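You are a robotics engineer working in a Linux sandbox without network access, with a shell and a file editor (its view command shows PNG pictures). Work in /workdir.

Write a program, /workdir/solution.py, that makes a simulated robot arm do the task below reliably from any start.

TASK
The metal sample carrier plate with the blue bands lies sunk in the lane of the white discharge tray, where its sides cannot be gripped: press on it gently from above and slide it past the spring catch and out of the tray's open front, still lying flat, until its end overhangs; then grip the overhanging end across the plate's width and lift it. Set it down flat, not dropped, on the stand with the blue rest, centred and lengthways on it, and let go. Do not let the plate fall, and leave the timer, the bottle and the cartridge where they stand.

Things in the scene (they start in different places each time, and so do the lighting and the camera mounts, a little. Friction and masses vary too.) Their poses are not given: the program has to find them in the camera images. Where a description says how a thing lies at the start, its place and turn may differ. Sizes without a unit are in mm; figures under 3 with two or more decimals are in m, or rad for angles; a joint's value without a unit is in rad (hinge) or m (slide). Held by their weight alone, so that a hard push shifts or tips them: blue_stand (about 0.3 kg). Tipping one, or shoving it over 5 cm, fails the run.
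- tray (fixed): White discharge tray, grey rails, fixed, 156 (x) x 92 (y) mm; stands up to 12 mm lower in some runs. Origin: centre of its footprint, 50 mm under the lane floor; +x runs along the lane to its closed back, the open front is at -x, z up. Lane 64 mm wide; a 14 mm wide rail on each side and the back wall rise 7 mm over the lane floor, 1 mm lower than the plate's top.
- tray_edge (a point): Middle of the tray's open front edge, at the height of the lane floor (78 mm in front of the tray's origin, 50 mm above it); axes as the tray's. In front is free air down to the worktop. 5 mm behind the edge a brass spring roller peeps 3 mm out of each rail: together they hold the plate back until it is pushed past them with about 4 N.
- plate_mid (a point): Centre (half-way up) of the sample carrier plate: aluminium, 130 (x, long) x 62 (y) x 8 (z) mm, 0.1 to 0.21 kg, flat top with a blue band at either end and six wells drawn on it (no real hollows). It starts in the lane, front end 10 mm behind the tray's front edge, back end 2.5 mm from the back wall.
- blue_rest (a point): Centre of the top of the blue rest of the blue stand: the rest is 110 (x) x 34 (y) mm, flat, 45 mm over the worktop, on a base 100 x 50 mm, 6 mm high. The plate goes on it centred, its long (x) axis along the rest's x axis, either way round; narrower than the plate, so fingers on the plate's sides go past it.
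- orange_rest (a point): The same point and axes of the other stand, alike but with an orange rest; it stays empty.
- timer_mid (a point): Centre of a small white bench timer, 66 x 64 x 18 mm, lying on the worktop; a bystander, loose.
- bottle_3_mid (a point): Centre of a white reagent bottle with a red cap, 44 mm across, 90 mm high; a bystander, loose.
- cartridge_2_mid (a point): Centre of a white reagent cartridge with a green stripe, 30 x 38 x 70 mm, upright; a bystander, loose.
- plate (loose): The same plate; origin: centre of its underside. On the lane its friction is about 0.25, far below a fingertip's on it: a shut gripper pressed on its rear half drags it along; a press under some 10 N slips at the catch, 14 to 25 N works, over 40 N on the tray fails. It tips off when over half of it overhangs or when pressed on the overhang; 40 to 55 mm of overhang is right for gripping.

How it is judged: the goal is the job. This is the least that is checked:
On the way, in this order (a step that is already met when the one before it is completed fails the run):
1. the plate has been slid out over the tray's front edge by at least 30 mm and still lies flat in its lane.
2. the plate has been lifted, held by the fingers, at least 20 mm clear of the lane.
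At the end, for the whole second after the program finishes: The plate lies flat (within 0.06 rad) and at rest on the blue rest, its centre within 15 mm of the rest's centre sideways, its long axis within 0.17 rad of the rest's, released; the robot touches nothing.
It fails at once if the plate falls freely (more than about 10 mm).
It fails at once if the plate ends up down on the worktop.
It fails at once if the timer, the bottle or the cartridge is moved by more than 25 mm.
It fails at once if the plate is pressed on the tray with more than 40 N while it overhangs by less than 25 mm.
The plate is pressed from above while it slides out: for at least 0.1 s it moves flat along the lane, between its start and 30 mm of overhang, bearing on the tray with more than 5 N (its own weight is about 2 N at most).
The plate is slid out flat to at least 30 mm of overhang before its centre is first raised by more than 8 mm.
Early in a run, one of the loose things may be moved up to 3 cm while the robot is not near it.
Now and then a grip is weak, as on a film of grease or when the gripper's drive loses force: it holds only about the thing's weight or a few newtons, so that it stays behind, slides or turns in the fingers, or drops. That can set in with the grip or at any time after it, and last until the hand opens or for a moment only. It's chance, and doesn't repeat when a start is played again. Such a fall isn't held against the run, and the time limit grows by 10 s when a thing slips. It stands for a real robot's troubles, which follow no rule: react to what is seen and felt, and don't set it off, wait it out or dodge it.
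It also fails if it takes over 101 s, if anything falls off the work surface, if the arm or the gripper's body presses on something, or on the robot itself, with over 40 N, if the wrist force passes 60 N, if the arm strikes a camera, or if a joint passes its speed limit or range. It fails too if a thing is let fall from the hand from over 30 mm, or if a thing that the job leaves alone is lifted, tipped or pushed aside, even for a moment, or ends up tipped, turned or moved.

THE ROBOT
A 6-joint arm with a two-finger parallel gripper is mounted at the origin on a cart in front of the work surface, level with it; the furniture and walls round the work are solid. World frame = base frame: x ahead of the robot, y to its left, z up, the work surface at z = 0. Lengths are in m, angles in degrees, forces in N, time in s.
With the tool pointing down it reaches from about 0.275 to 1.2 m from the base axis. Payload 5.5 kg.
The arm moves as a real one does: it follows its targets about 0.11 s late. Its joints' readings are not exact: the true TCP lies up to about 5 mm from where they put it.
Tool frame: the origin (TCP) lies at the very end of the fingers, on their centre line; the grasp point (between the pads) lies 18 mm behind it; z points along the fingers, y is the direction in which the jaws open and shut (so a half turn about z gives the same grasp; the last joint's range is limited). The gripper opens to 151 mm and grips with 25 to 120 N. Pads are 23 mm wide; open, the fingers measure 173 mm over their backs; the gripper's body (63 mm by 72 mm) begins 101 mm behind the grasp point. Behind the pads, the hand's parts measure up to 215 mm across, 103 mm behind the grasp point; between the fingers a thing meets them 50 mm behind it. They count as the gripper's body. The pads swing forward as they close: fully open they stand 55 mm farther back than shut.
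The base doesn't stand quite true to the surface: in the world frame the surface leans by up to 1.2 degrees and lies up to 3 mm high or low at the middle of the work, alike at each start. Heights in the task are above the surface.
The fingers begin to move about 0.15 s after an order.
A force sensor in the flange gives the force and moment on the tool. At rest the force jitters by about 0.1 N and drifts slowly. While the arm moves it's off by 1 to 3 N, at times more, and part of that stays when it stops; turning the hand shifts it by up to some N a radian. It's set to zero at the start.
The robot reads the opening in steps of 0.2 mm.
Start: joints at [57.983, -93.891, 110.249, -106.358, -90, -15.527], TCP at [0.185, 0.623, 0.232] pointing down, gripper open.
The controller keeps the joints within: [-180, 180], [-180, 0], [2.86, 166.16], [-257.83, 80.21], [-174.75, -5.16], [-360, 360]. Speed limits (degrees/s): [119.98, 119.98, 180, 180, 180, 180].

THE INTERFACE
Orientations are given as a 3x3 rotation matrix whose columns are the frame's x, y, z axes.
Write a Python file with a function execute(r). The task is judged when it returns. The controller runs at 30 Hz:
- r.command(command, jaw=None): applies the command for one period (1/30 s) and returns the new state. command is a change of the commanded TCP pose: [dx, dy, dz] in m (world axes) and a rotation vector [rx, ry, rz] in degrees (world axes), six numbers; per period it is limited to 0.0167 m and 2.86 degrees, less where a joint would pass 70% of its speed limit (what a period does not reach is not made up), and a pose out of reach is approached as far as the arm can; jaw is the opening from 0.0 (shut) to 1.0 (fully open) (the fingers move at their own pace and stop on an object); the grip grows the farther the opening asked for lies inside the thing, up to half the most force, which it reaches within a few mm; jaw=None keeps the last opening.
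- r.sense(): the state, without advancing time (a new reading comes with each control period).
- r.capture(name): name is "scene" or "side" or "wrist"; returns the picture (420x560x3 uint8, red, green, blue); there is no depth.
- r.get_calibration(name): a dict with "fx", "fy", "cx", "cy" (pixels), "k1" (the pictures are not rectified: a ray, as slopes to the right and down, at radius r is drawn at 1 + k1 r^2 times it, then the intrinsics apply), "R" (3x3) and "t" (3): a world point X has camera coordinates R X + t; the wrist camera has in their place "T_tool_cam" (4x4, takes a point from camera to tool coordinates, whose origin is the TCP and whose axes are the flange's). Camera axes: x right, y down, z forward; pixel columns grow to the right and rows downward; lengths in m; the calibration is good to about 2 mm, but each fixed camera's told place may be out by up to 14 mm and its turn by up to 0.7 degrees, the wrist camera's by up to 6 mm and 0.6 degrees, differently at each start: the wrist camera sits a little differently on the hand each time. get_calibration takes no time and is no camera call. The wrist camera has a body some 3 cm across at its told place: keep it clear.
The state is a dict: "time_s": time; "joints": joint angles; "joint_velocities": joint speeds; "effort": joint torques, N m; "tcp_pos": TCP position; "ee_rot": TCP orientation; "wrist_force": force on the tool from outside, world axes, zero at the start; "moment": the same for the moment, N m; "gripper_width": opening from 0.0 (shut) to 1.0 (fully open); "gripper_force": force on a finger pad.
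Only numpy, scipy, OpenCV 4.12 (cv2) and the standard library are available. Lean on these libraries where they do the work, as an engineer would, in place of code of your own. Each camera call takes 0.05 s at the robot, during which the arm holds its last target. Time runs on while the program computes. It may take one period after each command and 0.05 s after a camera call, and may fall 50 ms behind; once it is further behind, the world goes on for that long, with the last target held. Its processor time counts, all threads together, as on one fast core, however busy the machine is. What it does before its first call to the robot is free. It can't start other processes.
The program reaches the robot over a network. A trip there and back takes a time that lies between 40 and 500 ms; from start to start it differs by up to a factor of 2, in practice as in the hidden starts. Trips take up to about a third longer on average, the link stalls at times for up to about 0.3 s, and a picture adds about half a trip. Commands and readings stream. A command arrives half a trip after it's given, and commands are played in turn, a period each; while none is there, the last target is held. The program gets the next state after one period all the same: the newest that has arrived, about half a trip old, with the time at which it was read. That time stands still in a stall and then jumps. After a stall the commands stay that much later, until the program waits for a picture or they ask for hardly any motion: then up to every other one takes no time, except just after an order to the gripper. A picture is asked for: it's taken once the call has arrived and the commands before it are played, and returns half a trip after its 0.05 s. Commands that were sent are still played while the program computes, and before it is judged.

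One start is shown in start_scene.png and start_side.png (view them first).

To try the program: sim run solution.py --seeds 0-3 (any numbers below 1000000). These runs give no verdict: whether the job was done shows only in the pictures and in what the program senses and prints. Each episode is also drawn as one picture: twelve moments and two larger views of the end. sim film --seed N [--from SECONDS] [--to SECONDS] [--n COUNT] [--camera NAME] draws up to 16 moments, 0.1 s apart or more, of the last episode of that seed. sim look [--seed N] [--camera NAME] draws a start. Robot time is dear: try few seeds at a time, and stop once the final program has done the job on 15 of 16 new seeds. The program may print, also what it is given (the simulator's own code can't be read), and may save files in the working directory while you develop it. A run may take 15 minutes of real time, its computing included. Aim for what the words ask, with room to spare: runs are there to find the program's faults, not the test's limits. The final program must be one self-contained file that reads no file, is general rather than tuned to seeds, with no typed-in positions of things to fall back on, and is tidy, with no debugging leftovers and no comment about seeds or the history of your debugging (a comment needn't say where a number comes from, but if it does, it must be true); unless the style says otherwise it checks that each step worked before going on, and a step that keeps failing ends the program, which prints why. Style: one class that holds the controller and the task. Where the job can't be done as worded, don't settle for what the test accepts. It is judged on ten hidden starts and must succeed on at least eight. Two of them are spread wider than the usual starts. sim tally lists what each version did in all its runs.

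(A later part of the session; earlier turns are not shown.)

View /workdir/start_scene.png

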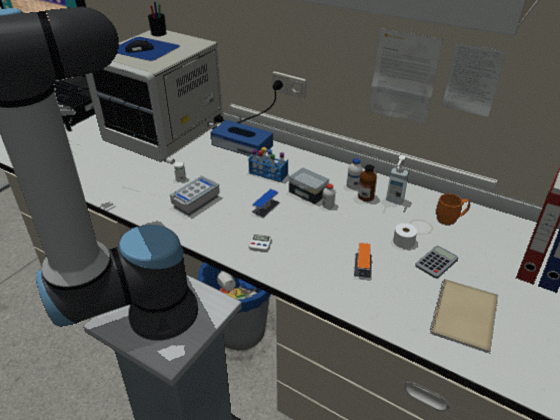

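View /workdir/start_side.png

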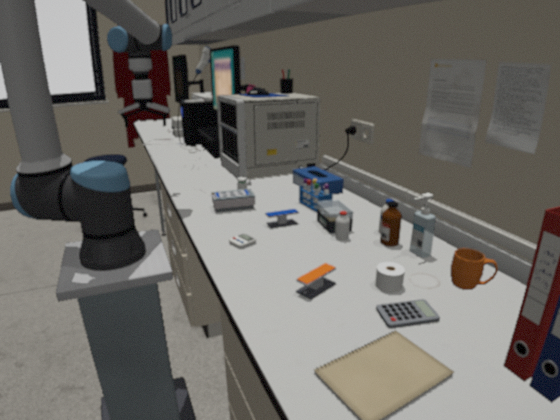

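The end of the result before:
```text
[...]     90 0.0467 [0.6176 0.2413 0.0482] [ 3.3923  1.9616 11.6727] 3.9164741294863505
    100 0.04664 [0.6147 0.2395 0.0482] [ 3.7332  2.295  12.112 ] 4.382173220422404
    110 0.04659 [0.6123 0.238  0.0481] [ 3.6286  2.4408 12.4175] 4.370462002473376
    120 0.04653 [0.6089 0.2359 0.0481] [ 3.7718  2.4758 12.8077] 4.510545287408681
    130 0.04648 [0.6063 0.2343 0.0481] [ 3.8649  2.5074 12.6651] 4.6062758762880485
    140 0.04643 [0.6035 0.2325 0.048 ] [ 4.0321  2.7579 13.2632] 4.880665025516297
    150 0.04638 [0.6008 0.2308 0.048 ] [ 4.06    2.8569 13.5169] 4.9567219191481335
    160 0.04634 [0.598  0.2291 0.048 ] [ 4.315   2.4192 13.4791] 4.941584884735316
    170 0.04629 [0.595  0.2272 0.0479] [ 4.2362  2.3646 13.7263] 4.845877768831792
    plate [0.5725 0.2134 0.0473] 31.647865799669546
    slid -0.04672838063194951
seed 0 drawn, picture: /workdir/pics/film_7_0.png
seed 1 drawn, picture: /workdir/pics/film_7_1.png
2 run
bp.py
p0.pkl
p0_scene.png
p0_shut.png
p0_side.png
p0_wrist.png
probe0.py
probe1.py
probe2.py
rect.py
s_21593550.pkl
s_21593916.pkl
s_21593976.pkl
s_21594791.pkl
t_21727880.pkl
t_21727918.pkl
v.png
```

```bash
cd /workdir; python3 - <<'E'
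import pickle,glob,numpy as np,cv2
rows=[]
for f in sorted(glob.glob('dev/t_*.pkl')):
    d,log=pickle.load(open(f,'rb'));rows.append(np.hstack([x[1] for x in d]))
    print([ (x[2]['gripper_width'],x[2]['joints'].round(1)) for x in d])
    L=[l for l in log if l[0] in('down','w')]
    for t,p,s in L[-55:-10:2]: print(t,round(s['time_s'],2),(p[2]*1000).round(2),(s['tcp_pos']*1000).round(2),s['wrist_force'].round(1),s['gripper_width'],s['gripper_force'])
cv2.imwrite('dev/v.png',np.vstack(rows)[...,::-1])
E
```

View /workdir/dev/v.png

View /workdir/pics/film_7_1.png

```text
[(0.9994827586206897, array([   7.5, -121.3,  126.7, -111.2,  -92.1,    7.2])), (0.0, array([   3.5,  -95.6,  121.8, -116.2,  -90. ,  -28.3])), (0.5495689655172414, array([ 1.000e-01, -1.019e+02,  1.271e+02, -1.152e+02, -9.000e+01,
       -3.180e+01]))]
w 11.11 47.75 [637.93 254.45  48.54] [-7.3 -1.8 12.6] 0.0 6.164838928743848
w 11.26 47.75 [637.98 254.46  48.54] [-7.3 -1.9 12.5] 0.0 6.1486818118646624
w 11.31 47.75 [637.98 254.46  48.55] [-7.4 -2.  12.3] 0.0 6.143027791440545
w 11.38 47.75 [637.97 254.46  48.54] [-7.2 -1.9 12.4] 0.0 6.139090144679358
w 11.47 47.75 [637.97 254.46  48.54] [-7.5 -2.1 12.4] 0.0 6.135118572274223
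w 11.52 47.75 [637.97 254.46  48.54] [-7.3 -2.  12.5] 0.0 6.136441831076809
w 11.62 47.55 [637.97 254.46  48.54] [-7.5 -1.9 12.3] 0.0 6.137045639370626
w 11.68 47.55 [637.97 254.46  48.54] [-7.3 -2.1 12.3] 0.0 6.1364057785249315
w 11.75 47.55 [637.97 254.46  48.54] [-7.3 -1.8 12.4] 0.0 6.135943152039545
w 11.85 47.55 [637.97 254.46  48.54] [-7.3 -2.1 12.4] 0.0 6.1367891424379195
w 11.9 47.55 [637.97 254.46  48.53] [-7.5 -1.9 12.5] 0.0 6.175302220326557
w 11.93 47.55 [637.98 254.46  48.52] [-8.1 -2.3 13.9] 0.0 6.869012343195209
w 11.99 47.55 [638.07 254.47  48.51] [-7.8 -2.4 14.9] 0.0 7.330345985283202
w 12.1 47.55 [638.11 254.48  48.5 ] [-8.  -2.1 14.7] 0.0 7.357142819055298
w 12.16 47.55 [638.11 254.48  48.5 ] [-8.  -2.1 15. ] 0.0 7.375280558480881
w 12.22 47.55 [638.11 254.48  48.51] [-7.9 -2.2 14.9] 0.0 7.368419944868947
w 12.28 47.55 [638.11 254.48  48.51] [-8.  -2.2 14.8] 0.0 7.365979541755223
w 12.38 47.35 [638.11 254.48  48.5 ] [-8.1 -2.3 14.8] 0.0 7.360707561383606
w 12.46 47.35 [638.1  254.48  48.5 ] [-8.2 -2.3 14.9] 0.0 7.36122705417074
w 12.53 47.35 [638.11 254.48  48.51] [-8.1 -2.3 14.8] 0.0 7.360819625246222
w 12.6 47.35 [638.11 254.48  48.51] [-8.1 -2.3 15. ] 0.0 7.3613203435525065
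w 12.67 47.35 [638.11 254.48  48.5 ] [-8.2 -2.2 15. ] 0.0 7.4084805518214125
w 12.74 47.35 [638.18 254.48  48.47] [-8.8 -2.5 17.3] 0.0 8.512341403766186
[(0.9994827586206897, array([   7.5, -121.3,  126.7, -111.2,  -92.1,    7.2])), (0.0, array([  -7. , -105. ,  129.3, -114.2,  -90. ,    6.7])), (0.5495689655172414, array([  -6.2, -111.4,  133.4, -112. ,  -90. ,    7.4]))]
down 10.81 48.21 [588.2   91.73  49.31] [  7.1 -10.    0.4] 0.0 0.0
down 10.88 48.08 [588.21  91.73  49.26] [ 7.1 -9.9  0.4] 0.0 0.0
down 10.94 47.94 [588.21  91.73  49.15] [  7.2 -10.    0.3] 0.0 0.0
down 10.96 47.81 [588.22  91.73  49.13] [ 7.2 -9.9  0.2] 0.0 0.0
down 11.01 47.68 [588.22  91.73  49.03] [ 7.2 -9.9  0.2] 0.0 0.0
down 11.07 47.54 [588.22  91.73  48.86] [ 7.  -9.8 -0. ] 0.0 0.0
down 11.2 47.41 [588.21  91.73  48.58] [ 7.  -9.8  0. ] 0.0 0.0
down 11.27 47.28 [588.21  91.73  48.45] [ 6.9 -9.9  0.1] 0.0 0.0
down 11.34 47.14 [588.22  91.73  48.27] [ 6.9 -9.8 -0.1] 0.0 0.0
down 11.41 47.01 [588.21  91.73  48.11] [  7.  -10.1  -0. ] 0.0 0.0
down 11.47 46.88 [588.21  91.73  47.94] [ 7.  -9.9 -0.4] 0.0 0.0
down 11.53 46.74 [588.21  91.73  47.81] [ 6.9 -9.9 -0.1] 0.0 0.0
down 11.59 46.61 [588.21  91.73  47.67] [ 6.9 -9.7  0.3] 0.0 0.0
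down 11.67 46.48 [588.21  91.73  47.53] [  6.9 -10.    0.2] 0.0 0.0
down 11.73 46.34 [588.23  91.73  47.41] [ 6.5 -9.8  1.8] 0.0 0.9006030477758031
w 11.8 46.28 [588.29  91.72  47.36] [ 5.4 -9.5  5. ] 0.0 2.4556275539180206
w 11.88 46.28 [588.43  91.71  47.31] [ 4.6 -9.6  7.3] 0.0 3.667754011185025
w 11.95 46.28 [588.53  91.7   47.28] [ 4.5 -9.5  8.8] 0.0 4.4800208136257424
w 12.01 46.28 [588.61  91.7   47.26] [ 3.9 -9.6 10.3] 0.0 5.2820209359924775
w 12.07 46.28 [588.71  91.68  47.24] [ 3.3 -9.2 12.3] 0.0 6.219885653772508
w 12.14 46.28 [588.8   91.68  47.21] [ 2.8 -9.3 14.2] 0.0 7.166304844795377
w 12.16 46.28 [588.82  91.67  47.2 ] [ 2.6 -9.  14.6] 0.0 7.404112321019056
w 12.18 46.28 [588.86  91.67  47.19] [ 2.4 -9.1 15.4] 0.0 7.760918144012976
```

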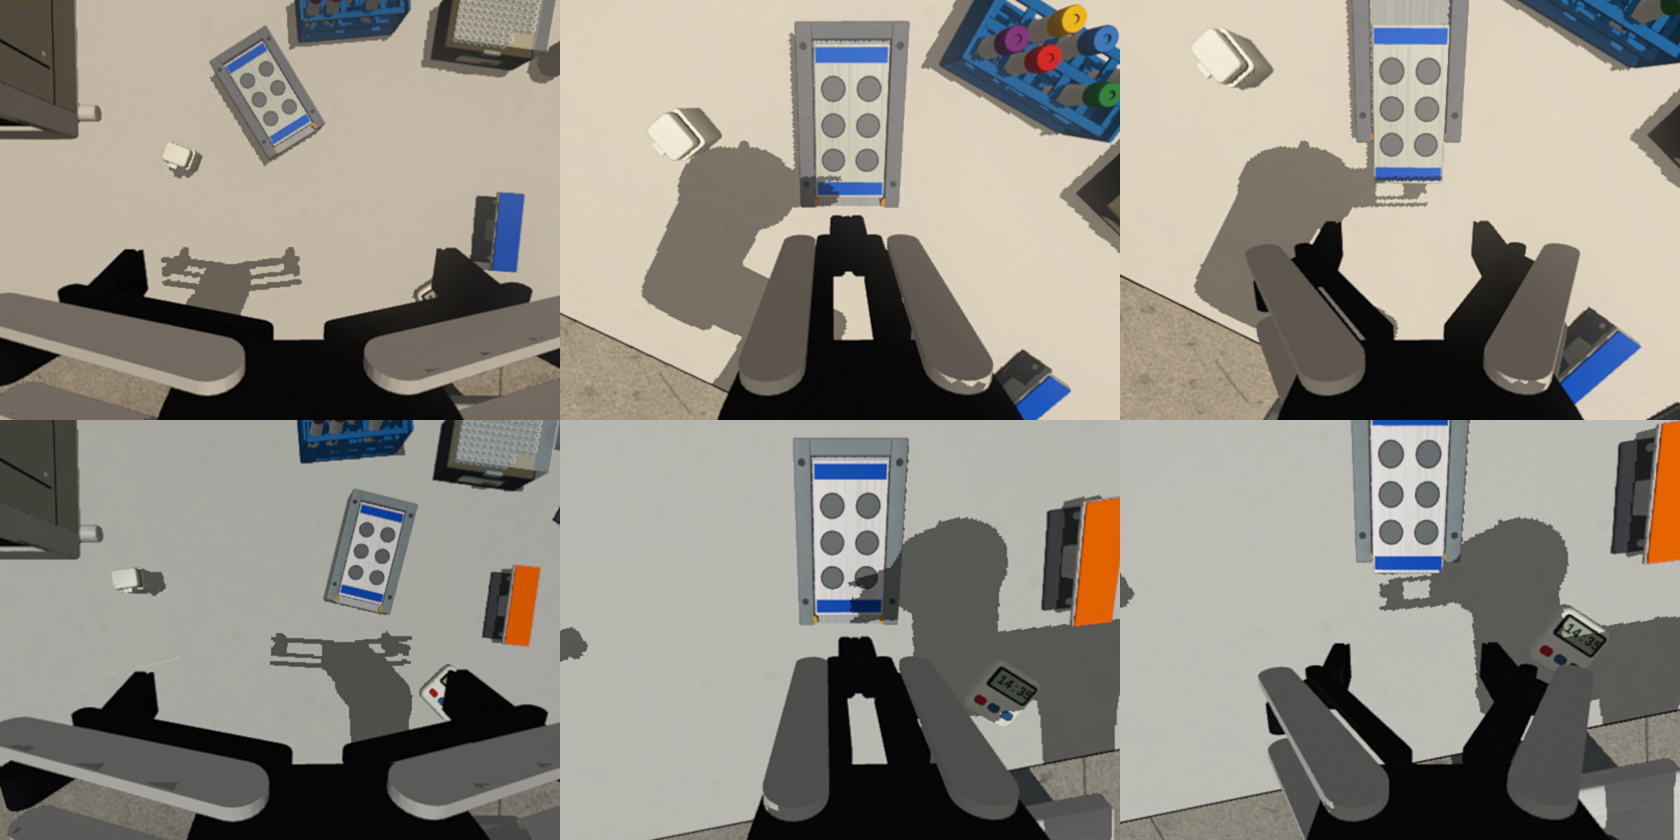

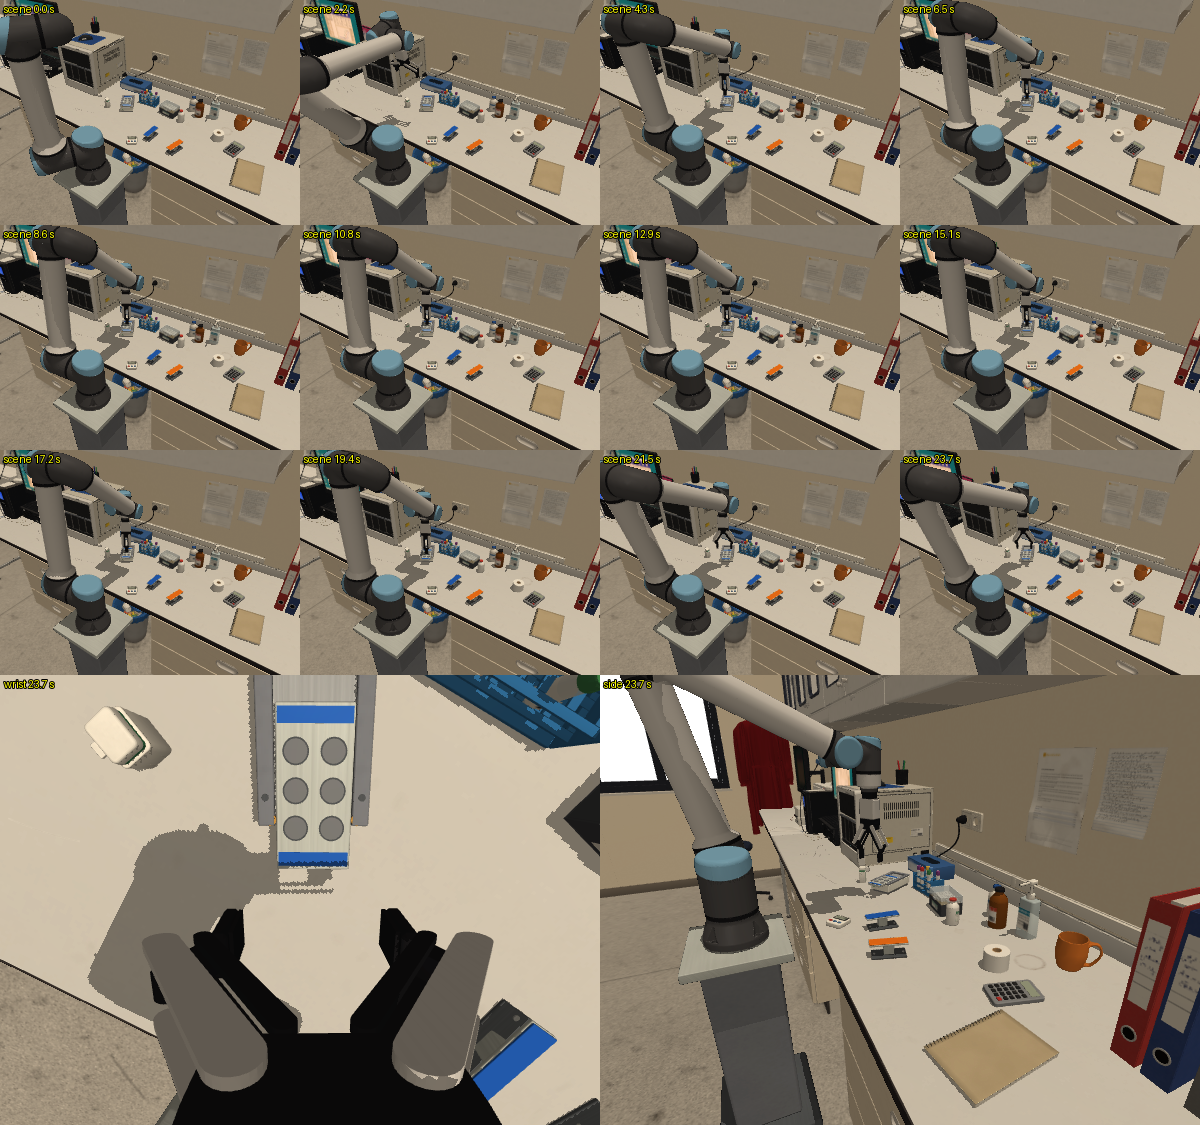

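```bash
cd /workdir; cat > solution.py <<'E'
"""Slide the sample carrier plate out of its tray and set it on the blue stand.

Everything is located with the wrist camera.  Poses are 4x4 matrices, lengths are in m and
angles in degrees.  The plate's and the rest's frames lie at the centre of their top faces,
x lengthways and z up; the lane's frame is the plate's as it lies at the start, x pointing
to the tray's closed back.
"""
import itertools

import cv2
import numpy as np
from scipy.ndimage import map_coordinates
from scipy.optimize import least_squares
from scipy.spatial.transform import Rotation

# The things.  Blue marks and footprints are rectangles: (centre x, half length, half width).
PLATE_LENGTH, PLATE_WIDTH, PLATE_THICKNESS = 0.130, 0.062, 0.008
PLATE_BANDS = ((-0.056, 0.006, 0.0295), (0.056, 0.006, 0.0295))
REST_TOP = (0.0, 0.055, 0.017)
REST_HEIGHT = 0.045
TRAY_FOOTPRINT = (0.003, 0.078, 0.046)
TRAY_EDGE_X = -0.075
ROLLER_X, ROLLER_Y = -0.070, 0.031

# The hand.
JAW_SPAN = 0.151
FINGER_LINK = 0.080
PAD_HALF_WIDTH = 0.0115
FINGER_THICKNESS = 0.012
FINGERTIP_OUTLINE = np.array([0.0065, 0.0, 0.0])  # the shut tips' edge that the camera sees
GAP_AROUND, GAP_SQUEEZE = 0.080, 0.054
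GRIP_DEPTH = 0.015  # of the fingertips under the plate's middle
FINGER_CLEARANCE = 0.004

# Motion.
RATE = 30
FAST, CARRY, SLOW, SLIDE, CREEP = 0.35, 0.25, 0.03, 0.014, 0.002  # m/s
TURN_RATE, ACCELERATION = 65.0, 0.9
TRAVEL_HEIGHT = 0.14  # over the bystanders, with the wrist under the wall cabinet
SURVEY_STATIONS = ((0.45, 0.20), (0.45, -0.12), (0.45, -0.38), (0.40, 0.40), (0.38, 0.04))
SURVEY_HEIGHT, SURVEY_TILT = 0.33, 14.0

# Forces (N) and the arm's give.
BUMP_FORCE, TOUCH_FORCE, PRESS_FORCE, PRESS_LIMIT = 25.0, 3.0, 21.0, 32.0
ARM_STIFFNESS = 12000.0  # N/m, upward at the fingertips
DRAG_RELIEF = 0.0011  # how far the drag of sliding toward the base lifts the hand
PRESS_TIME_CONSTANT = 1.1  # s, long against the link's delay

# The job.
OVERHANG, MIN_OVERHANG = 0.050, 0.040
PRESS_X = 0.038
MAX_SET_DOWN_TILT = 15.0
ATTEMPTS = 5

UP = np.array([0.0, 0.0, 1.0])
POINT_DOWN = np.diag([1.0, -1.0, -1.0, 1.0])


def frame(position=(0, 0, 0), rotation=np.eye(3)):
    pose = np.eye(4)
    pose[:3, :3], pose[:3, 3] = rotation, position
    return pose


def shift(x=0.0, y=0.0, z=0.0):
    return frame((x, y, z))


def turn(axis, angle):
    return frame(rotation=Rotation.from_euler(axis, angle, degrees=True).as_matrix())


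def apply(pose, points):
    return np.asarray(points) @ pose[:3, :3].T + pose[:3, 3]


def relative(base, pose):
    return np.linalg.solve(base, pose)


def heading(pose):
    return np.degrees(np.arctan2(pose[1, 0], pose[0, 0]))


def tilt(pose):
    return np.degrees(np.arccos(np.clip(pose[2, 2], -1, 1)))


def levelled(pose):
    return frame(pose[:3, 3]) @ turn("z", heading(pose))


def facing(pose, direction):
    """The pose, or its half turn about z, whichever has its x axis along the direction."""
    return pose if pose[:2, 0] @ direction[:2] >= 0 else pose @ turn("z", 180)


def difference(start, goal):
    """Translation and rotation vector from start to goal, in world axes."""
    spin = Rotation.from_matrix(goal[:3, :3] @ start[:3, :3].T).as_rotvec(degrees=True)
    return goal[:3, 3] - start[:3, 3], spin


def smoothstep(duration):
    u = np.linspace(0, 1, int(np.ceil(duration * RATE)) + 1)[1:]
    return u * u * (3 - 2 * u)


def corners(rectangle):
    x, a, b = rectangle
    return np.array([[x - a, -b, 0], [x + a, -b, 0], [x + a, b, 0], [x - a, b, 0]])


def pad_retreat(gap):
    """How far the fingertips stand behind the TCP at this opening."""
    return FINGER_LINK - np.sqrt(FINGER_LINK ** 2 - (gap / 2) ** 2)


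class PlateTransfer:
    """The arm's controller, its vision and the task."""

    def __init__(self, robot):
        self.robot = robot
        self.state = robot.sense()
        self.target = self.tool_pose()
        self.jaw = None
        self.delay = 0.8  # s from giving a command to seeing its effect

        camera = robot.get_calibration("wrist")
        self.intrinsics = np.array([[camera["fx"], 0, camera["cx"]],
                                    [0, camera["fy"], camera["cy"]], [0, 0, 1]])
        self.distortion = np.array([camera["k1"], 0, 0, 0])
        self.mount = np.array(camera["T_tool_cam"], float)
        self.camera = self.image = self.brightness = self.blueness = None
        self.brightest = 0.0  # per pixel, over all pictures: only the hand stays dark

        self.lane = self.rest = None
        self.held = None  # the plate's pose in the tool frame

    # ------------------------------------------------------------------ motion

    def tool_pose(self):
        return frame(self.state["tcp_pos"], self.state["ee_rot"])

    def force(self):
        return np.array(self.state["wrist_force"])

    def gap(self):
        return self.state["gripper_width"] * JAW_SPAN

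    def set_gap(self, gap):
        """Order an opening; it goes out with the next command."""
        self.jaw = gap / JAW_SPAN

    def step(self, pose):
        self.state = self.robot.command(np.concatenate(difference(self.target, pose)), self.jaw)
        self.target, self.jaw = pose, None

    def settle(self, extra=0.0):
        """Hold still until the readings have caught up; returns the resting force."""
        end = self.state["time_s"] + self.delay + extra
        forces = []
        while self.state["time_s"] < end:
            self.step(self.target)
            forces.append(self.force())
        return np.mean(forces[-4:], axis=0)

    def follow(self, path, limit, zero=None):
        """Stream poses.  If the force changes by more than the limit, go back to where
        that was felt and return False."""
        zero = self.force() if zero is None else zero
        for pose in path:
            self.step(pose)
            if np.linalg.norm(self.force() - zero) > limit:
                for back in self.line(self.tool_pose(), FAST):
                    self.step(back)
                return False
        return True

    def line(self, goal, speed, eased=True):
        """The poses of a straight move from the present target, one a period."""
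        start = self.target
        move, spin = difference(start, goal)
        length = np.linalg.norm(move)
        if eased:
            shares = smoothstep(max(1.5 * length / speed, np.sqrt(6 * length / ACCELERATION),
                                    1.5 * np.linalg.norm(spin) / TURN_RATE, 0.1))
        else:
            shares = np.linspace(0, 1, int(length / speed * RATE) + 2)[1:]
        turns = Rotation.from_rotvec(np.outer(shares, spin), degrees=True).as_matrix()
        return [frame(start[:3, 3] + u * move, r @ start[:3, :3]) for u, r in zip(shares, turns)]

    def move(self, goal, speed=FAST):
        if not self.follow(self.line(goal, speed), BUMP_FORCE):
            raise RuntimeError(f"the hand met something at {self.state['tcp_pos'].round(3)}")

    def rise(self, height, speed=FAST):
        if self.target[2, 3] < height:
            self.move(shift(z=height - self.target[2, 3]) @ self.target, speed)

    def travel(self, goal, speed=FAST):
        """Move to the goal, clear of what stands on the bench."""
        if np.linalg.norm(goal[:2, 3] - self.target[:2, 3]) > 0.05:
            self.rise(TRAVEL_HEIGHT, speed)
            above = shift(z=max(TRAVEL_HEIGHT - goal[2, 3], 0)) @ goal
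            self.move(above, speed)
        self.move(goal, speed)

    def touch(self, goal, speed=CREEP, limit=TOUCH_FORCE):
        """Creep toward the goal; True if something was touched on the way."""
        zero = self.settle()
        path = self.line(goal, speed, eased=False) + [goal] * int(self.delay * RATE)
        return not self.follow(path, limit, zero)

    # ------------------------------------------------------------------ vision

    def take_picture(self):
        for _ in range(3):
            for _ in range(8):
                self.step(self.target)
            asked = self.state["time_s"]
            image = self.robot.capture("wrist").astype(np.float32)
            self.state = self.robot.sense()
            self.delay = float(np.clip(self.state["time_s"] - asked + 0.15, 0.5, 1.0))
            if np.abs(self.state["joint_velocities"]).max() < 1.0:
                break
        self.camera = self.tool_pose() @ self.mount
        sample = image[::6, ::6].reshape(-1, 3)
        white = np.median(sample[sample[:, 1] >= np.median(sample[:, 1])], axis=0)
        self.image = image / white
        red, green, blue = np.moveaxis(self.image, 2, 0)
        self.brightness = self.image.max(axis=2)
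        self.blueness = np.minimum(blue - red, 3 * (blue - green)) / (blue + red + 0.06)
        self.brightest = np.maximum(self.brightest, self.brightness)

    def project(self, points):
        local = apply(np.linalg.inv(self.camera), points).reshape(-1, 3)
        slopes = local[:, :2] / local[:, 2:]
        slopes *= 1 + self.distortion[0] * (slopes ** 2).sum(axis=1, keepdims=True)
        return slopes @ self.intrinsics[:2, :2] + self.intrinsics[:2, 2]

    def rays(self, pixels):
        """Camera-frame rays of unit depth."""
        pixels = np.asarray(pixels, float).reshape(-1, 1, 2)
        slopes = cv2.undistortPoints(pixels, self.intrinsics, self.distortion)[:, 0]
        return np.column_stack([slopes, np.ones(len(slopes))])

    def back_project(self, pixels, height):
        rays, origin = self.rays(pixels) @ self.camera[:3, :3].T, self.camera[:3, 3]
        return origin + rays * (height - origin[2]) / rays[:, 2:]

    @staticmethod
    def sample(channel, pixels):
        return map_coordinates(channel, [pixels[..., 1], pixels[..., 0]], order=1, mode="nearest")

    def blue_patches(self):
        """Outlines of the solid, roughly rectangular blue patches in the picture."""
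        outlines, _ = cv2.findContours((self.blueness > 0.25).astype(np.uint8),
                                       cv2.RETR_EXTERNAL, cv2.CHAIN_APPROX_SIMPLE)
        return [outline for outline in outlines if cv2.contourArea(outline)
                > max(40, 0.6 * np.prod(cv2.minAreaRect(outline)[1]))]

    def find_edges(self, pose, points, outward, reach):
        """For points on a mark's border, the nearest edge of blue along the image normal."""
        pixels = self.project(apply(pose, points))
        along = self.project(apply(pose, points + 1e-4 * np.cross(UP, outward))) - pixels
        normals = along[:, ::-1] * [-1, 1] / np.linalg.norm(along, axis=1, keepdims=True)
        offsets = np.arange(-reach, reach + 0.1, 0.5)
        level = self.sample(self.blueness,
                            pixels[:, None] + offsets[:, None] * normals[:, None]) - 0.25
        crossing = (level[:, :-1] > 0) & (level[:, 1:] <= 0)
        index = np.where(crossing, np.abs(offsets[:-1]), np.inf).argmin(axis=1)
        rows = np.arange(len(points))
        inner, outer = level[rows, index], level[rows, index + 1]
        distance = offsets[index] + 0.5 * inner / np.maximum(inner - outer, 1e-6)
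        edges = pixels + distance[:, None] * normals
        behind_finger = self.sample(self.brightness, edges + 2 * normals) < 0.11
        return edges, normals, crossing.any(axis=1) & ~behind_finger

    def fit_marks(self, pose, marks, freedoms):
        """Refine a pose so that its blue marks match the picture's edges.

        freedoms indexes (x, y, z, roll, pitch, yaw) in the pose's own frame.  Returns the
        pose and the share of the marks' border that was found where it should be.
        """
        points, outward = [], []
        for mark in marks:
            for a, b in zip(corners(mark), np.roll(corners(mark), -1, axis=0)):
                length = np.linalg.norm(b - a)
                shares = np.linspace(0.002, length - 0.002, int(length / 0.003) + 2) / length
                points += [a + u * (b - a) for u in shares]
                outward += [np.cross(b - a, UP) / length] * len(shares)
        points, outward = np.array(points), np.array(outward)

        def nudged(values):
            twist = np.zeros(6)
            twist[list(freedoms)] = values[1:]
            spin = Rotation.from_rotvec(twist[3:], degrees=True).as_matrix()
            return pose @ frame(twist[:3] / 1000, spin)

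        def misfit(values):  # values[0] lets the marks look swollen or thinned by blur
            pixels = self.project(apply(nudged(values), points[seen]))
            return ((edges[seen] - pixels) * normals[seen]).sum(axis=1) - values[0]

        for reach in (6, 3, 2):
            edges, normals, seen = self.find_edges(pose, points, outward, reach)
            if seen.mean() < 0.25:
                return pose, 0.0
            fit = least_squares(misfit, np.zeros(len(freedoms) + 1), loss="soft_l1",
                                f_scale=0.3, max_nfev=12, ftol=1e-3)
            pose = nudged(fit.x)
        return pose, np.sum(np.abs(fit.fun) < 0.8) / len(points)

    def see_rest(self):
        """The blue rest's pose in the last picture, or None."""
        for outline in self.blue_patches():
            top = self.back_project(outline, REST_HEIGHT)[:, :2]
            centre, (length, width), angle = cv2.minAreaRect(top.astype(np.float32))
            if length < width:
                length, width, angle = width, length, angle + 90
            if abs(length - 2 * REST_TOP[1]) < 0.012 and abs(width - 2 * REST_TOP[2]) < 0.008:
                guess = shift(*centre, REST_HEIGHT) @ turn("z", angle)
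                pose, match = self.fit_marks(guess, [REST_TOP], (0, 1, 2, 5))
                if match > 0.6:
                    return facing(pose, pose[:3, 3])
        return None

    def see_plate(self):
        """The pose of the plate, lying face up anywhere in the last picture, or None."""
        boxes = [cv2.minAreaRect(outline) for outline in self.blue_patches()]
        strips = [cv2.boxPoints(box) for box in boxes if max(box[1]) > 2.2 * min(box[1])]
        model = np.vstack([corners(band) for band in PLATE_BANDS])
        best, best_match = None, 0.6
        for pair in itertools.combinations(strips, 2):
            along = pair[1].mean(axis=0) - pair[0].mean(axis=0)
            pixels = []
            for strip in pair:  # put each strip's corners in the model's order
                strip = strip[np.argsort(strip @ [along[1], -along[0]])]
                right, left = (end[np.argsort(end @ along)] for end in (strip[:2], strip[2:]))
                pixels += [*right, *left[::-1]]
            _, spins, places, errors = cv2.solvePnPGeneric(
                model, np.array(pixels, float), self.intrinsics, self.distortion,
                flags=cv2.SOLVEPNP_IPPE)
            for spin, place, error in zip(spins, places, np.ravel(errors)):
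                if not error < 5:
                    continue
                guess = self.camera @ frame(place.ravel(), cv2.Rodrigues(spin)[0])
                pose, match = self.fit_marks(guess, PLATE_BANDS, range(6))
                if match > best_match and -0.02 < pose[2, 3] < 0.10 and tilt(pose) < 60:
                    best, best_match = pose, match
        if best is not None and tilt(best) < 3:
            best, _ = self.fit_marks(levelled(best), PLATE_BANDS, (0, 1, 2, 5))
        return best if best is None else facing(best, best[:3, 3])

    def see_held_plate(self):
        """The plate's pose in the tool frame, or None.  Between the pads it can only turn
        about the jaw axis and slide, so its outer band alone gives a starting guess."""
        tool = self.tool_pose()
        pads = np.array([0, 0, -pad_retreat(PLATE_WIDTH) - GRIP_DEPTH])
        band_x, _, band_half = PLATE_BANDS[1]
        guesses = [self.held]
        for outline in self.blue_patches():
            left, top, width, height = cv2.boundingRect(outline)
            depth = self.intrinsics[0, 0] * 2 * band_half / width
            centre = (left + (width - 1) / 2, top + (height - 1) / 2)
            x, y, z = apply(self.mount, self.rays(centre)[0] * depth) - pads
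            if abs(y) < 0.008 and 0.04 < np.hypot(x, z) < 0.13 and width > 2 * height:
                pitch = np.degrees(np.arctan2(z, x))
                guesses += [frame(pads + [x, y, z]) @ POINT_DOWN @ turn("y", pitch + slant)
                            @ shift(x=-band_x) for slant in (0, -6, 6, -12)]
        best, best_match = None, 0.35
        for guess in guesses:
            pose, match = self.fit_marks(tool @ guess, PLATE_BANDS, (0, 1, 2, 4, 5))
            if match > best_match:
                best, best_match = relative(tool, pose), match
            if best_match > 0.7:
                break
        return best

    def open_end_first(self, plate):
        """Turn the plate's frame so that the tray's brass rollers lie toward -x."""
        red, _, blue = np.moveaxis(self.image, 2, 0)
        brassiness = (red - blue) / (red + blue + 0.06)
        patch = np.mgrid[-4:5, -4:5, -3:-2].reshape(3, -1).T / 1000

        def brass(pose):
            return sum(self.sample(brassiness, self.project(
                apply(pose, patch + [ROLLER_X, y, 0]))).max() for y in (-ROLLER_Y, ROLLER_Y))

        return max((plate, plate @ turn("z", 180)), key=brass)

    def move_mount(self, offset):
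        """Correct the camera's place on the hand, and with it the lane seen from there."""
        self.mount = frame(offset) @ self.mount
        self.lane = frame(self.target[:3, :3] @ offset) @ self.lane

    def calibrate_on_fingertips(self):
        """Shift the camera mount so that the shut fingertips are where the pictures have them."""
        tip = apply(self.tool_pose(), FINGERTIP_OUTLINE)
        u, v = self.project(tip)[0].round().astype(int)
        left, top = u - 40, v - 25
        window = self.brightest[top:v + 25, left:u + 40]
        dark = window < (window.min() + np.median(window[:5])) / 2
        rows = np.flatnonzero(dark.sum(axis=1) > 15)
        if not len(rows) or not 0 < rows[0] < len(window) - 8:
            raise RuntimeError("the fingertips cannot be made out in the wrist picture")
        columns = np.nonzero(dark[rows[0] + 2:rows[0] + 8])[1]
        ray = self.mount[:3, :3] @ self.rays((left + columns.mean(), top + rows[0] - 0.5))[0]
        seen = self.mount[:3, 3] + ray * (FINGERTIP_OUTLINE[2] - self.mount[2, 3]) / ray[2]
        self.move_mount(FINGERTIP_OUTLINE - seen)

    def calibrate_on_touch(self, height_error):
        """Shift the camera along its line of sight to the fingertips, to agree with a touch."""
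        sight = FINGERTIP_OUTLINE - self.mount[:3, 3]
        self.move_mount(sight * height_error / sight[2])

    # ------------------------------------------------------------------ finding things

    def survey(self):
        """Look over the bench from above until plate and rest are found; returns the plate."""
        plate = None
        self.set_gap(0)
        self.rise(TRAVEL_HEIGHT)
        here = self.target[:2, 3]
        first = min(SURVEY_STATIONS[:2], key=lambda station: np.linalg.norm(station - here))
        for station in sorted(SURVEY_STATIONS, key=lambda station: station != first):
            self.move(shift(*station, SURVEY_HEIGHT) @ turn("y", -SURVEY_TILT) @ POINT_DOWN)
            self.take_picture()
            if plate is None:
                plate = self.see_plate()
            if self.rest is None:
                self.rest = self.see_rest()
            if plate is not None and self.rest is not None:
                return plate
        raise RuntimeError("cannot find the " + ("blue rest" if self.rest is None
                                                 else "plate lying face up"))

    def inspect(self, expected):
        """Look closely at where the plate is expected; returns its pose or None."""
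        self.travel(levelled(expected) @ shift(x=-0.062, z=0.092) @ POINT_DOWN)
        self.take_picture()
        plate = self.see_plate()
        return plate if plate is None else facing(plate, expected[:3, 0])

    def locate_plate(self, expected):
        """Find the plate with the hand empty, searching the bench if it is not as expected."""
        self.set_gap(GAP_AROUND)
        plate = None if expected is None else self.inspect(expected)
        if plate is None:
            rough = self.survey()
            self.set_gap(GAP_AROUND)
            plate = self.inspect(rough)
        if plate is None:
            raise RuntimeError("the plate cannot be seen from close by")
        return plate

    def find_lane(self):
        plate = self.inspect(self.survey())
        if plate is None:
            raise RuntimeError("the plate cannot be seen from close by")
        self.lane = levelled(self.open_end_first(plate))
        self.calibrate_on_fingertips()

    def overhang(self, plate):
        """How far the plate sticks out of the tray, or None if it is not in the lane."""
        local = relative(self.lane, facing(plate, self.lane[:3, 0]))
        x, y, z = local[:3, 3]
        if abs(y) < 0.004 and abs(z) < 0.010 and abs(heading(local)) < 4 and x < 0.006:
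            return TRAY_EDGE_X - x + PLATE_LENGTH / 2
        return None

    # ------------------------------------------------------------------ sliding

    def press(self, plate):
        """Bring the shut fingers down on the plate's rear half; returns the free-air force."""
        spot = frame(apply(plate, [PRESS_X, 0, 0]), (self.lane @ POINT_DOWN)[:3, :3])
        self.set_gap(0)
        self.move(shift(z=0.008) @ spot)
        zero = self.settle(0.1)
        if not self.follow(self.line(shift(z=-0.010) @ spot, CREEP, eased=False),
                           TOUCH_FORCE, zero):
            self.calibrate_on_touch(spot[2, 3] - self.target[2, 3])
        else:
            raise RuntimeError("the fingers did not meet the plate")
        for _ in range(4):
            missing = PRESS_FORCE - (self.settle() - zero)[2]
            if abs(missing) < 3:
                return zero
            self.move(shift(z=-0.9 * missing / ARM_STIFFNESS) @ self.target, SLOW / 3)
        raise RuntimeError("the press on the plate does not settle")

    def slide(self, plate, distance):
        """Drag the plate toward the tray's front, keeping the press steady."""
        zero = self.press(plate)
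        start, forward = self.target, -self.lane[:3, 0]
        relief = DRAG_RELIEF * -forward[:2] @ start[:2, 3] / np.linalg.norm(start[:2, 3])
        done = height = speed = 0.0
        while done < distance:
            speed = min(speed + SLIDE / RATE, SLIDE)
            done += speed / RATE
            pressure = (self.force() - zero)[2]
            if pressure > PRESS_LIMIT:
                break
            height += (pressure - PRESS_FORCE) / (ARM_STIFFNESS * PRESS_TIME_CONSTANT * RATE)
            sink = relief * min(done / 0.004, 1)
            self.step(frame(forward * done + UP * (height - sink)) @ start)
        for pose in self.line(shift(z=0.008) @ self.target, SLOW):
            self.step(pose)
        self.settle()

    def slide_out(self, plate):
        """Slide the plate until its end can be gripped; returns its pose."""
        for _ in range(4):
            overhang = self.overhang(plate)
            if overhang is None or overhang >= MIN_OVERHANG:
                return plate
            self.slide(facing(plate, self.lane[:3, 0]), OVERHANG - overhang)
            plate = self.locate_plate(self.lane)
        raise RuntimeError("the plate does not slide out of the tray")

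    # ------------------------------------------------------------------ gripping

    def fingers_fit(self, spot):
        """Whether fingers on either side of this spot on the plate miss the tray and rest."""
        x = np.linspace(-1, 1, 5) * (PAD_HALF_WIDTH + FINGER_CLEARANCE)
        y = np.linspace(PLATE_WIDTH / 2, GAP_AROUND / 2 + FINGER_THICKNESS, 4)
        points = apply(spot, list(itertools.product(x, np.r_[y, -y], [0])))
        for pose, (centre, length, width) in ((self.lane, TRAY_FOOTPRINT), (self.rest, REST_TOP)):
            local = apply(np.linalg.inv(pose), points)
            if np.any((np.abs(local[:, 0] - centre) < length) & (np.abs(local[:, 1]) < width)):
                return False
        return True

    def choose_grip(self, plate):
        """The place nearest the plate's middle that has room for the fingers.

        Returns the plate's frame, turned so that the place lies toward -x, and the place.
        """
        for x in np.arange(0, 0.051, 0.001):
            for way in (plate, plate @ turn("z", 180)):
                if self.fingers_fit(way @ shift(x=-x)):
                    return way, way @ shift(x=-x)
        return plate, plate

    def grip(self, plate):
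        """Grip the plate across its width; True if the fingers closed on it."""
        plate, spot = self.choose_grip(plate)
        depth = PLATE_THICKNESS / 2 + GRIP_DEPTH + pad_retreat(PLATE_WIDTH)
        goal = spot @ shift(z=-depth) @ POINT_DOWN
        self.set_gap(GAP_AROUND)
        self.move(spot @ shift(z=0.002 - pad_retreat(GAP_AROUND)) @ shift(z=0.02) @ POINT_DOWN)
        self.move(spot @ shift(z=0.002 - pad_retreat(GAP_AROUND)) @ POINT_DOWN, 2 * SLOW)
        in_the_clear = goal[2, 3] > 0.012 and self.fingers_fit(spot)
        if self.touch(goal, 5 * CREEP if in_the_clear else 1.5 * CREEP, 2 * TOUCH_FORCE):
            swing = pad_retreat(GAP_AROUND) - pad_retreat(PLATE_WIDTH)
            self.move(self.target @ shift(z=-swing - 0.0008), SLOW)
        self.set_gap(GAP_SQUEEZE)
        self.settle(0.5)
        self.held = relative(self.target, plate)
        return self.has_plate()

    def has_plate(self):
        return abs(self.gap() - PLATE_WIDTH) < 0.004

    def check_hold(self):
        """Look at the plate in the hand; returns how far it has turned down (None if gone)."""
        self.take_picture()
        held = self.see_held_plate() if self.has_plate() else None
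        if held is None:
            return None
        self.held = held
        return np.degrees(np.arctan2(held[2, 0], held[0, 0]))

    def release(self):
        self.set_gap(GAP_AROUND)
        self.settle(0.2)
        if self.gap() < PLATE_WIDTH + 0.008:
            self.settle(0.5)
        self.move(self.target @ shift(z=-0.035), CARRY)
        self.held = None

    def lay_back(self, pitch):
        """Lay a plate that has turned in the fingers back in the lane, to grip it afresh.

        Its low end is set on the lane floor and trails there while the hand swings back
        and down, which turns the plate level again.
        """
        held = self.held if pitch > 0 else self.held @ turn("z", 180)
        upright = (self.lane @ turn("z", 0 if pitch > 0 else 180) @ POINT_DOWN)[:3, :3]
        pads = np.array([0, 0, -pad_retreat(PLATE_WIDTH) - GRIP_DEPTH])
        length = np.linalg.norm(apply(held, [PLATE_LENGTH / 2, 0, -PLATE_THICKNESS / 2]) - pads)
        end_x = TRAY_EDGE_X - MIN_OVERHANG - 0.006 + PLATE_LENGTH
        lean = np.clip(abs(pitch) - 45, 0, 20)

        def hand(slope):
            trail = np.interp(slope, (40, 90), (0, 0.018))
            angle = np.radians(slope)
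            place = apply(self.lane, [end_x + trail - length * np.cos(angle), 0,
                                      length * np.sin(angle) - PLATE_THICKNESS / 2 * np.cos(angle)
                                      - PLATE_THICKNESS * (1 - np.cos(angle))])
            spin = Rotation.from_rotvec(-self.lane[:3, 1] * np.interp(slope, (15, 55), (0, lean)),
                                        degrees=True)
            return frame(place, spin.as_matrix() @ upright) @ frame(-pads)

        steepest, flattest = min(abs(pitch) + 10, 90), 7.0
        self.travel(shift(z=0.012) @ hand(steepest), CARRY)
        self.move(hand(steepest), SLOW)
        slopes = steepest + (flattest - steepest) * smoothstep(0.5 + steepest / 25)
        if self.follow(map(hand, slopes), BUMP_FORCE):
            self.touch(hand(0), 1.5 * CREEP, 2 * TOUCH_FORCE)
        self.release()

    # ------------------------------------------------------------------ carrying

    def over_rest(self, height):
        """The tool pose that holds the plate level and centred, this high over the rest."""
        return self.rest @ shift(z=PLATE_THICKNESS + height) @ np.linalg.inv(self.held)

    def hold_is_good(self, allowed_pitch):
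        """Check the plate in the hand, and lay it back if it has turned too far."""
        pitch = self.check_hold()
        if pitch is not None and abs(pitch) > allowed_pitch:
            print(f"The plate has turned {pitch:.0f} degrees in the fingers; laying it back.")
            self.lay_back(pitch)
        return pitch is not None and abs(pitch) <= allowed_pitch

    def carry(self):
        """Lift the plate and bring it to just over the rest; True if it is still held well."""
        self.move(shift(z=0.025) @ self.target, 2 * SLOW)
        if not self.hold_is_good(5):
            return False
        self.rest = facing(self.rest, self.target[:3, 0] + self.rest[:3, 3])
        near_side = np.sign(relative(self.rest, self.target)[1, 3]) or 1
        for side in (near_side, -near_side):
            beside = self.rest @ shift(-0.065, 0.105 * side) @ POINT_DOWN
            beside[2, 3] = TRAVEL_HEIGHT
            self.travel(beside, CARRY)
            if not self.hold_is_good(MAX_SET_DOWN_TILT):
                return False
            rest = self.see_rest()
            if rest is not None:
                self.rest = facing(rest, self.rest[:3, 0])
                break
        else:
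            raise RuntimeError("the blue rest is no longer in view")
        self.travel(self.over_rest(0.008), CARRY)
        return self.hold_is_good(MAX_SET_DOWN_TILT)

    def set_down(self):
        """Lower the plate until it bears on the rest, and let go."""
        self.move(self.over_rest(0.005), SLOW)
        if not self.touch(self.over_rest(-0.007)):
            self.check_hold()
            height = relative(self.rest, self.tool_pose() @ self.held)[2, 3] - PLATE_THICKNESS
            if self.has_plate() and abs(height) > 0.005:
                raise RuntimeError("the plate does not meet the rest")
        self.move(shift(z=-0.0003) @ self.target, SLOW)
        self.release()

    def is_placed(self, plate):
        local = relative(self.rest, facing(plate, self.rest[:3, 0]))
        return (np.hypot(*local[:2, 3]) < 0.006 and abs(local[2, 3] - PLATE_THICKNESS) < 0.008
                and abs(heading(local)) < 4 and tilt(plate) < 5)

    # ------------------------------------------------------------------ the task

    def run(self):
        self.find_lane()
        plate = self.lane
        for _ in range(ATTEMPTS):
            plate = self.slide_out(plate)
            if self.grip(plate) and self.carry():
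                self.set_down()
                expected = self.rest @ shift(z=PLATE_THICKNESS)
            else:
                print("The grip did not hold; looking for the plate.")
                if self.held is not None:
                    self.release()
                expected = self.target @ POINT_DOWN @ shift(x=0.04)
                expected[2, 3] = self.lane[2, 3]
            plate = self.locate_plate(expected)
            if self.is_placed(plate):
                print("The plate lies on the blue rest.")
                return
        raise RuntimeError(f"the plate is not on the rest after {ATTEMPTS} tries")


def execute(r):
    try:
        PlateTransfer(r).run()
    except RuntimeError as problem:
        print(f"Stopped: {problem}.")
E
cat > dev/off.py <<'E'
import pickle,glob,sys,time,numpy as np,cv2
sys.path.insert(0,'/workdir');import solution as S
np.set_printoptions(precision=4, suppress=True)
class Fake:
    def __init__(s,im,st,c):s.im,s.st,s.c=im,st,c
    def sense(s):return s.st
    def command(s,*a):return s.st
    def capture(s,n):return s.im
    def get_calibration(s,n):return s.c
def mk(im,st,c):
    t=S.PlateTransfer(Fake(im,st,c));t.take_picture();return t
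def d(p):return None if p is None else (str((p[:3,3]*1000).round(1)),round(float(S.heading(p)),2),round(float(S.tilt(p)),1))
if __name__=='__main__':
  of=S.PlateTransfer.fit_marks
  def fm(self,*a):
    p,m=of(self,*a);print('      fit',d(p),round(m,2));return p,m
  S.PlateTransfer.fit_marks=fm
  for f in sorted(glob.glob('dev/[st]_*.pkl')):
    D=pickle.load(open(f,'rb'));D=D[0] if 't_' in f else D[1:]
    for n,im,st,c in D:
        t0=time.time();t=mk(im,st,c);p=t.see_plate();r=t.see_rest();print(f,d(p),d(r),p is not None and d(t.open_end_first(p)),round(time.time()-t0,3))
        if st['gripper_width']==0:
            t.lane=p;m=t.mount.copy();t.calibrate_on_fingertips();print('  mount',(t.mount-m)[:3,3])
E
OMP_NUM_THREADS=1 python3 dev/off.py
```

```text
      fit ('[559.4  99.7  50. ]', -13.77, 1.0) 1.0
      fit ('[559.4  99.7  50. ]', -13.77, 1.0) 1.0
      fit ('[559.5  99.5  49.2]', -13.63, 0.0) 1.0
dev/s_21593550.pkl ('[559.5  99.5  49.2]', -13.63, 0.0) None ('[559.5  99.5  49.2]', -13.63, 0.0) 0.07
      fit ('[554.4  97.5  48.1]', -13.47, 1.7) 1.0
      fit ('[553.   93.5  52.1]', -17.09, 64.4) 0.61
      fit ('[554.5  97.5  48.2]', -13.29, 0.0) 1.0
      fit ('[ 647.8 -246.1   43.4]', 151.54, 0.0) 0.97
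dev/s_21593550.pkl ('[554.5  97.5  48.2]', -13.29, 0.0) ('[ 647.8 -246.1   43.4]', -28.46, 0.0) ('[554.5  97.5  48.2]', -13.29, 0.0) 0.074
      fit ('[554.3  91.7  58.6]', 13.71, 2.4) 1.0
      fit ('[554.3  91.7  58.6]', 13.71, 2.4) 1.0
      fit ('[554.3  91.7  58.9]', 13.76, 0.0) 1.0
dev/s_21593916.pkl ('[554.3  91.7  58.9]', 13.76, 0.0) None ('[554.3  91.7  58.9]', 13.76, 0.0) 0.057
      fit ('[550.2  89.3  58.7]', 14.3, 0.9) 1.0
      fit ('[546.8  86.6  63. ]', 2.6, 42.6) 0.6
      fit ('[550.2  89.5  58.3]', 14.12, 0.0) 1.0
      fit ('[ 440.3 -229.6   41.6]', 174.92, 0.0) 1.0
dev/s_21593916.pkl ('[550.2  89.5  58.3]', 14.12, 0.0) ('[ 440.3 -229.6   41.6]', -5.08, 0.0) ('[550.2  89.5  58.3]', 14.12, 0.0) 0.078
      fit ('[613.  241.5  51.7]', 31.67, 1.3) 1.0
      fit ('[613.  241.5  51.7]', 31.67, 1.3) 1.0
      fit ('[613.3 241.4  50.4]', 31.82, 0.0) 1.0
      fit ('[ 445.9 -107.    39.6]', 175.35, 0.0) 1.0
dev/s_21593976.pkl ('[613.3 241.4  50.4]', 31.82, 0.0) ('[ 445.9 -107.    39.6]', -4.65, 0.0) ('[613.3 241.4  50.4]', 31.82, 0.0) 0.094
      fit ('[ 441.2 -105.2   39.3]', 176.09, 0.0) 1.0
dev/s_21593976.pkl None ('[ 441.2 -105.2   39.3]', -3.91, 0.0) False 0.034
      fit ('[534.2 166.   57.2]', -10.52, 1.9) 1.0
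      fit ('[534.2 166.   57.2]', -10.52, 1.9) 1.0
      fit ('[534.2 165.9  56.1]', -10.36, 0.0) 1.0
dev/s_21594791.pkl ('[534.2 165.9  56.1]', -10.36, 0.0) None ('[534.2 165.9  56.1]', -10.36, 0.0) 0.052
      fit ('[ 512.5 -200.8   35.9]', 157.84, 0.0) 1.0
dev/s_21594791.pkl None ('[ 512.5 -200.8   35.9]', -22.16, 0.0) False 0.033
      fit ('[612.5 241.5  52.2]', 31.61, 1.7) 1.0
      fit ('[612.5 241.5  52.2]', 31.61, 1.7) 1.0
      fit ('[613.1 241.4  50.2]', 31.84, 0.0) 1.0
      fit ('[422.7 -96.7  39.1]', 175.32, 0.0) 1.0
dev/t_21727880.pkl ('[613.1 241.4  50.2]', 31.84, 0.0) ('[422.7 -96.7  39.1]', -4.68, 0.0) ('[613.1 241.4  50.2]', 31.84, 0.0) 0.069
      fit ('[611.8 238.6  48.8]', 31.87, 1.4) 1.0
      fit ('[611.8 238.6  48.8]', 31.87, 1.4) 1.0
      fit ('[611.8 238.5  48.8]', 31.86, 0.0) 1.0
dev/t_21727880.pkl ('[611.8 238.5  48.8]', 31.86, 0.0) None ('[611.8 238.5  48.8]', 31.86, 0.0) 0.055
  mount [-0.0151  0.017   0.    ]
      fit ('[572.  213.5  48.3]', 31.61, 1.4) 1.0
      fit ('[572.  213.5  48.3]', 31.61, 1.4) 1.0
      fit ('[572.1 213.5  48.1]', 31.6, 0.0) 1.0
      fit ('[ 431.  -155.6   -0.7]', 175.07, 0.0) 0.0
dev/t_21727880.pkl ('[572.1 213.5  48.1]', 31.6, 0.0) None ('[572.1 213.5  48.1]', 31.6, 0.0) 0.068
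      fit ('[559.1  99.9  50.6]', -13.76, 1.0) 1.0
      fit ('[559.1  99.9  50.5]', -13.75, 0.9) 1.0
      fit ('[559.3  99.6  49.2]', -13.6, 0.0) 1.0
dev/t_21727918.pkl ('[559.3  99.6  49.2]', -13.6, 0.0) None ('[559.3  99.6  49.2]', -13.6, 0.0) 0.061
      fit ('[558.9  98.8  48.6]', -13.56, 0.4) 1.0
      fit ('[558.9  98.8  48.6]', -13.56, 0.4) 1.0
      fit ('[559.   98.8  48.5]', -13.56, 0.0) 1.0
dev/t_21727918.pkl ('[559.   98.8  48.5]', -13.56, 0.0) None ('[559.   98.8  48.5]', -13.56, 0.0) 0.059
  mount [ 0.    -0.002  0.   ]
      fit ('[540.1 103.6  48.8]', -13.63, 0.3) 0.8
      fit ('[540.1 103.6  48.8]', -13.63, 0.3) 0.8
      fit ('[540.1 103.6  48.9]', -13.63, 0.0) 0.8
dev/t_21727918.pkl ('[540.1 103.6  48.9]', -13.63, 0.0) None ('[540.1 103.6  48.9]', -13.63, 0.0) 0.063
```

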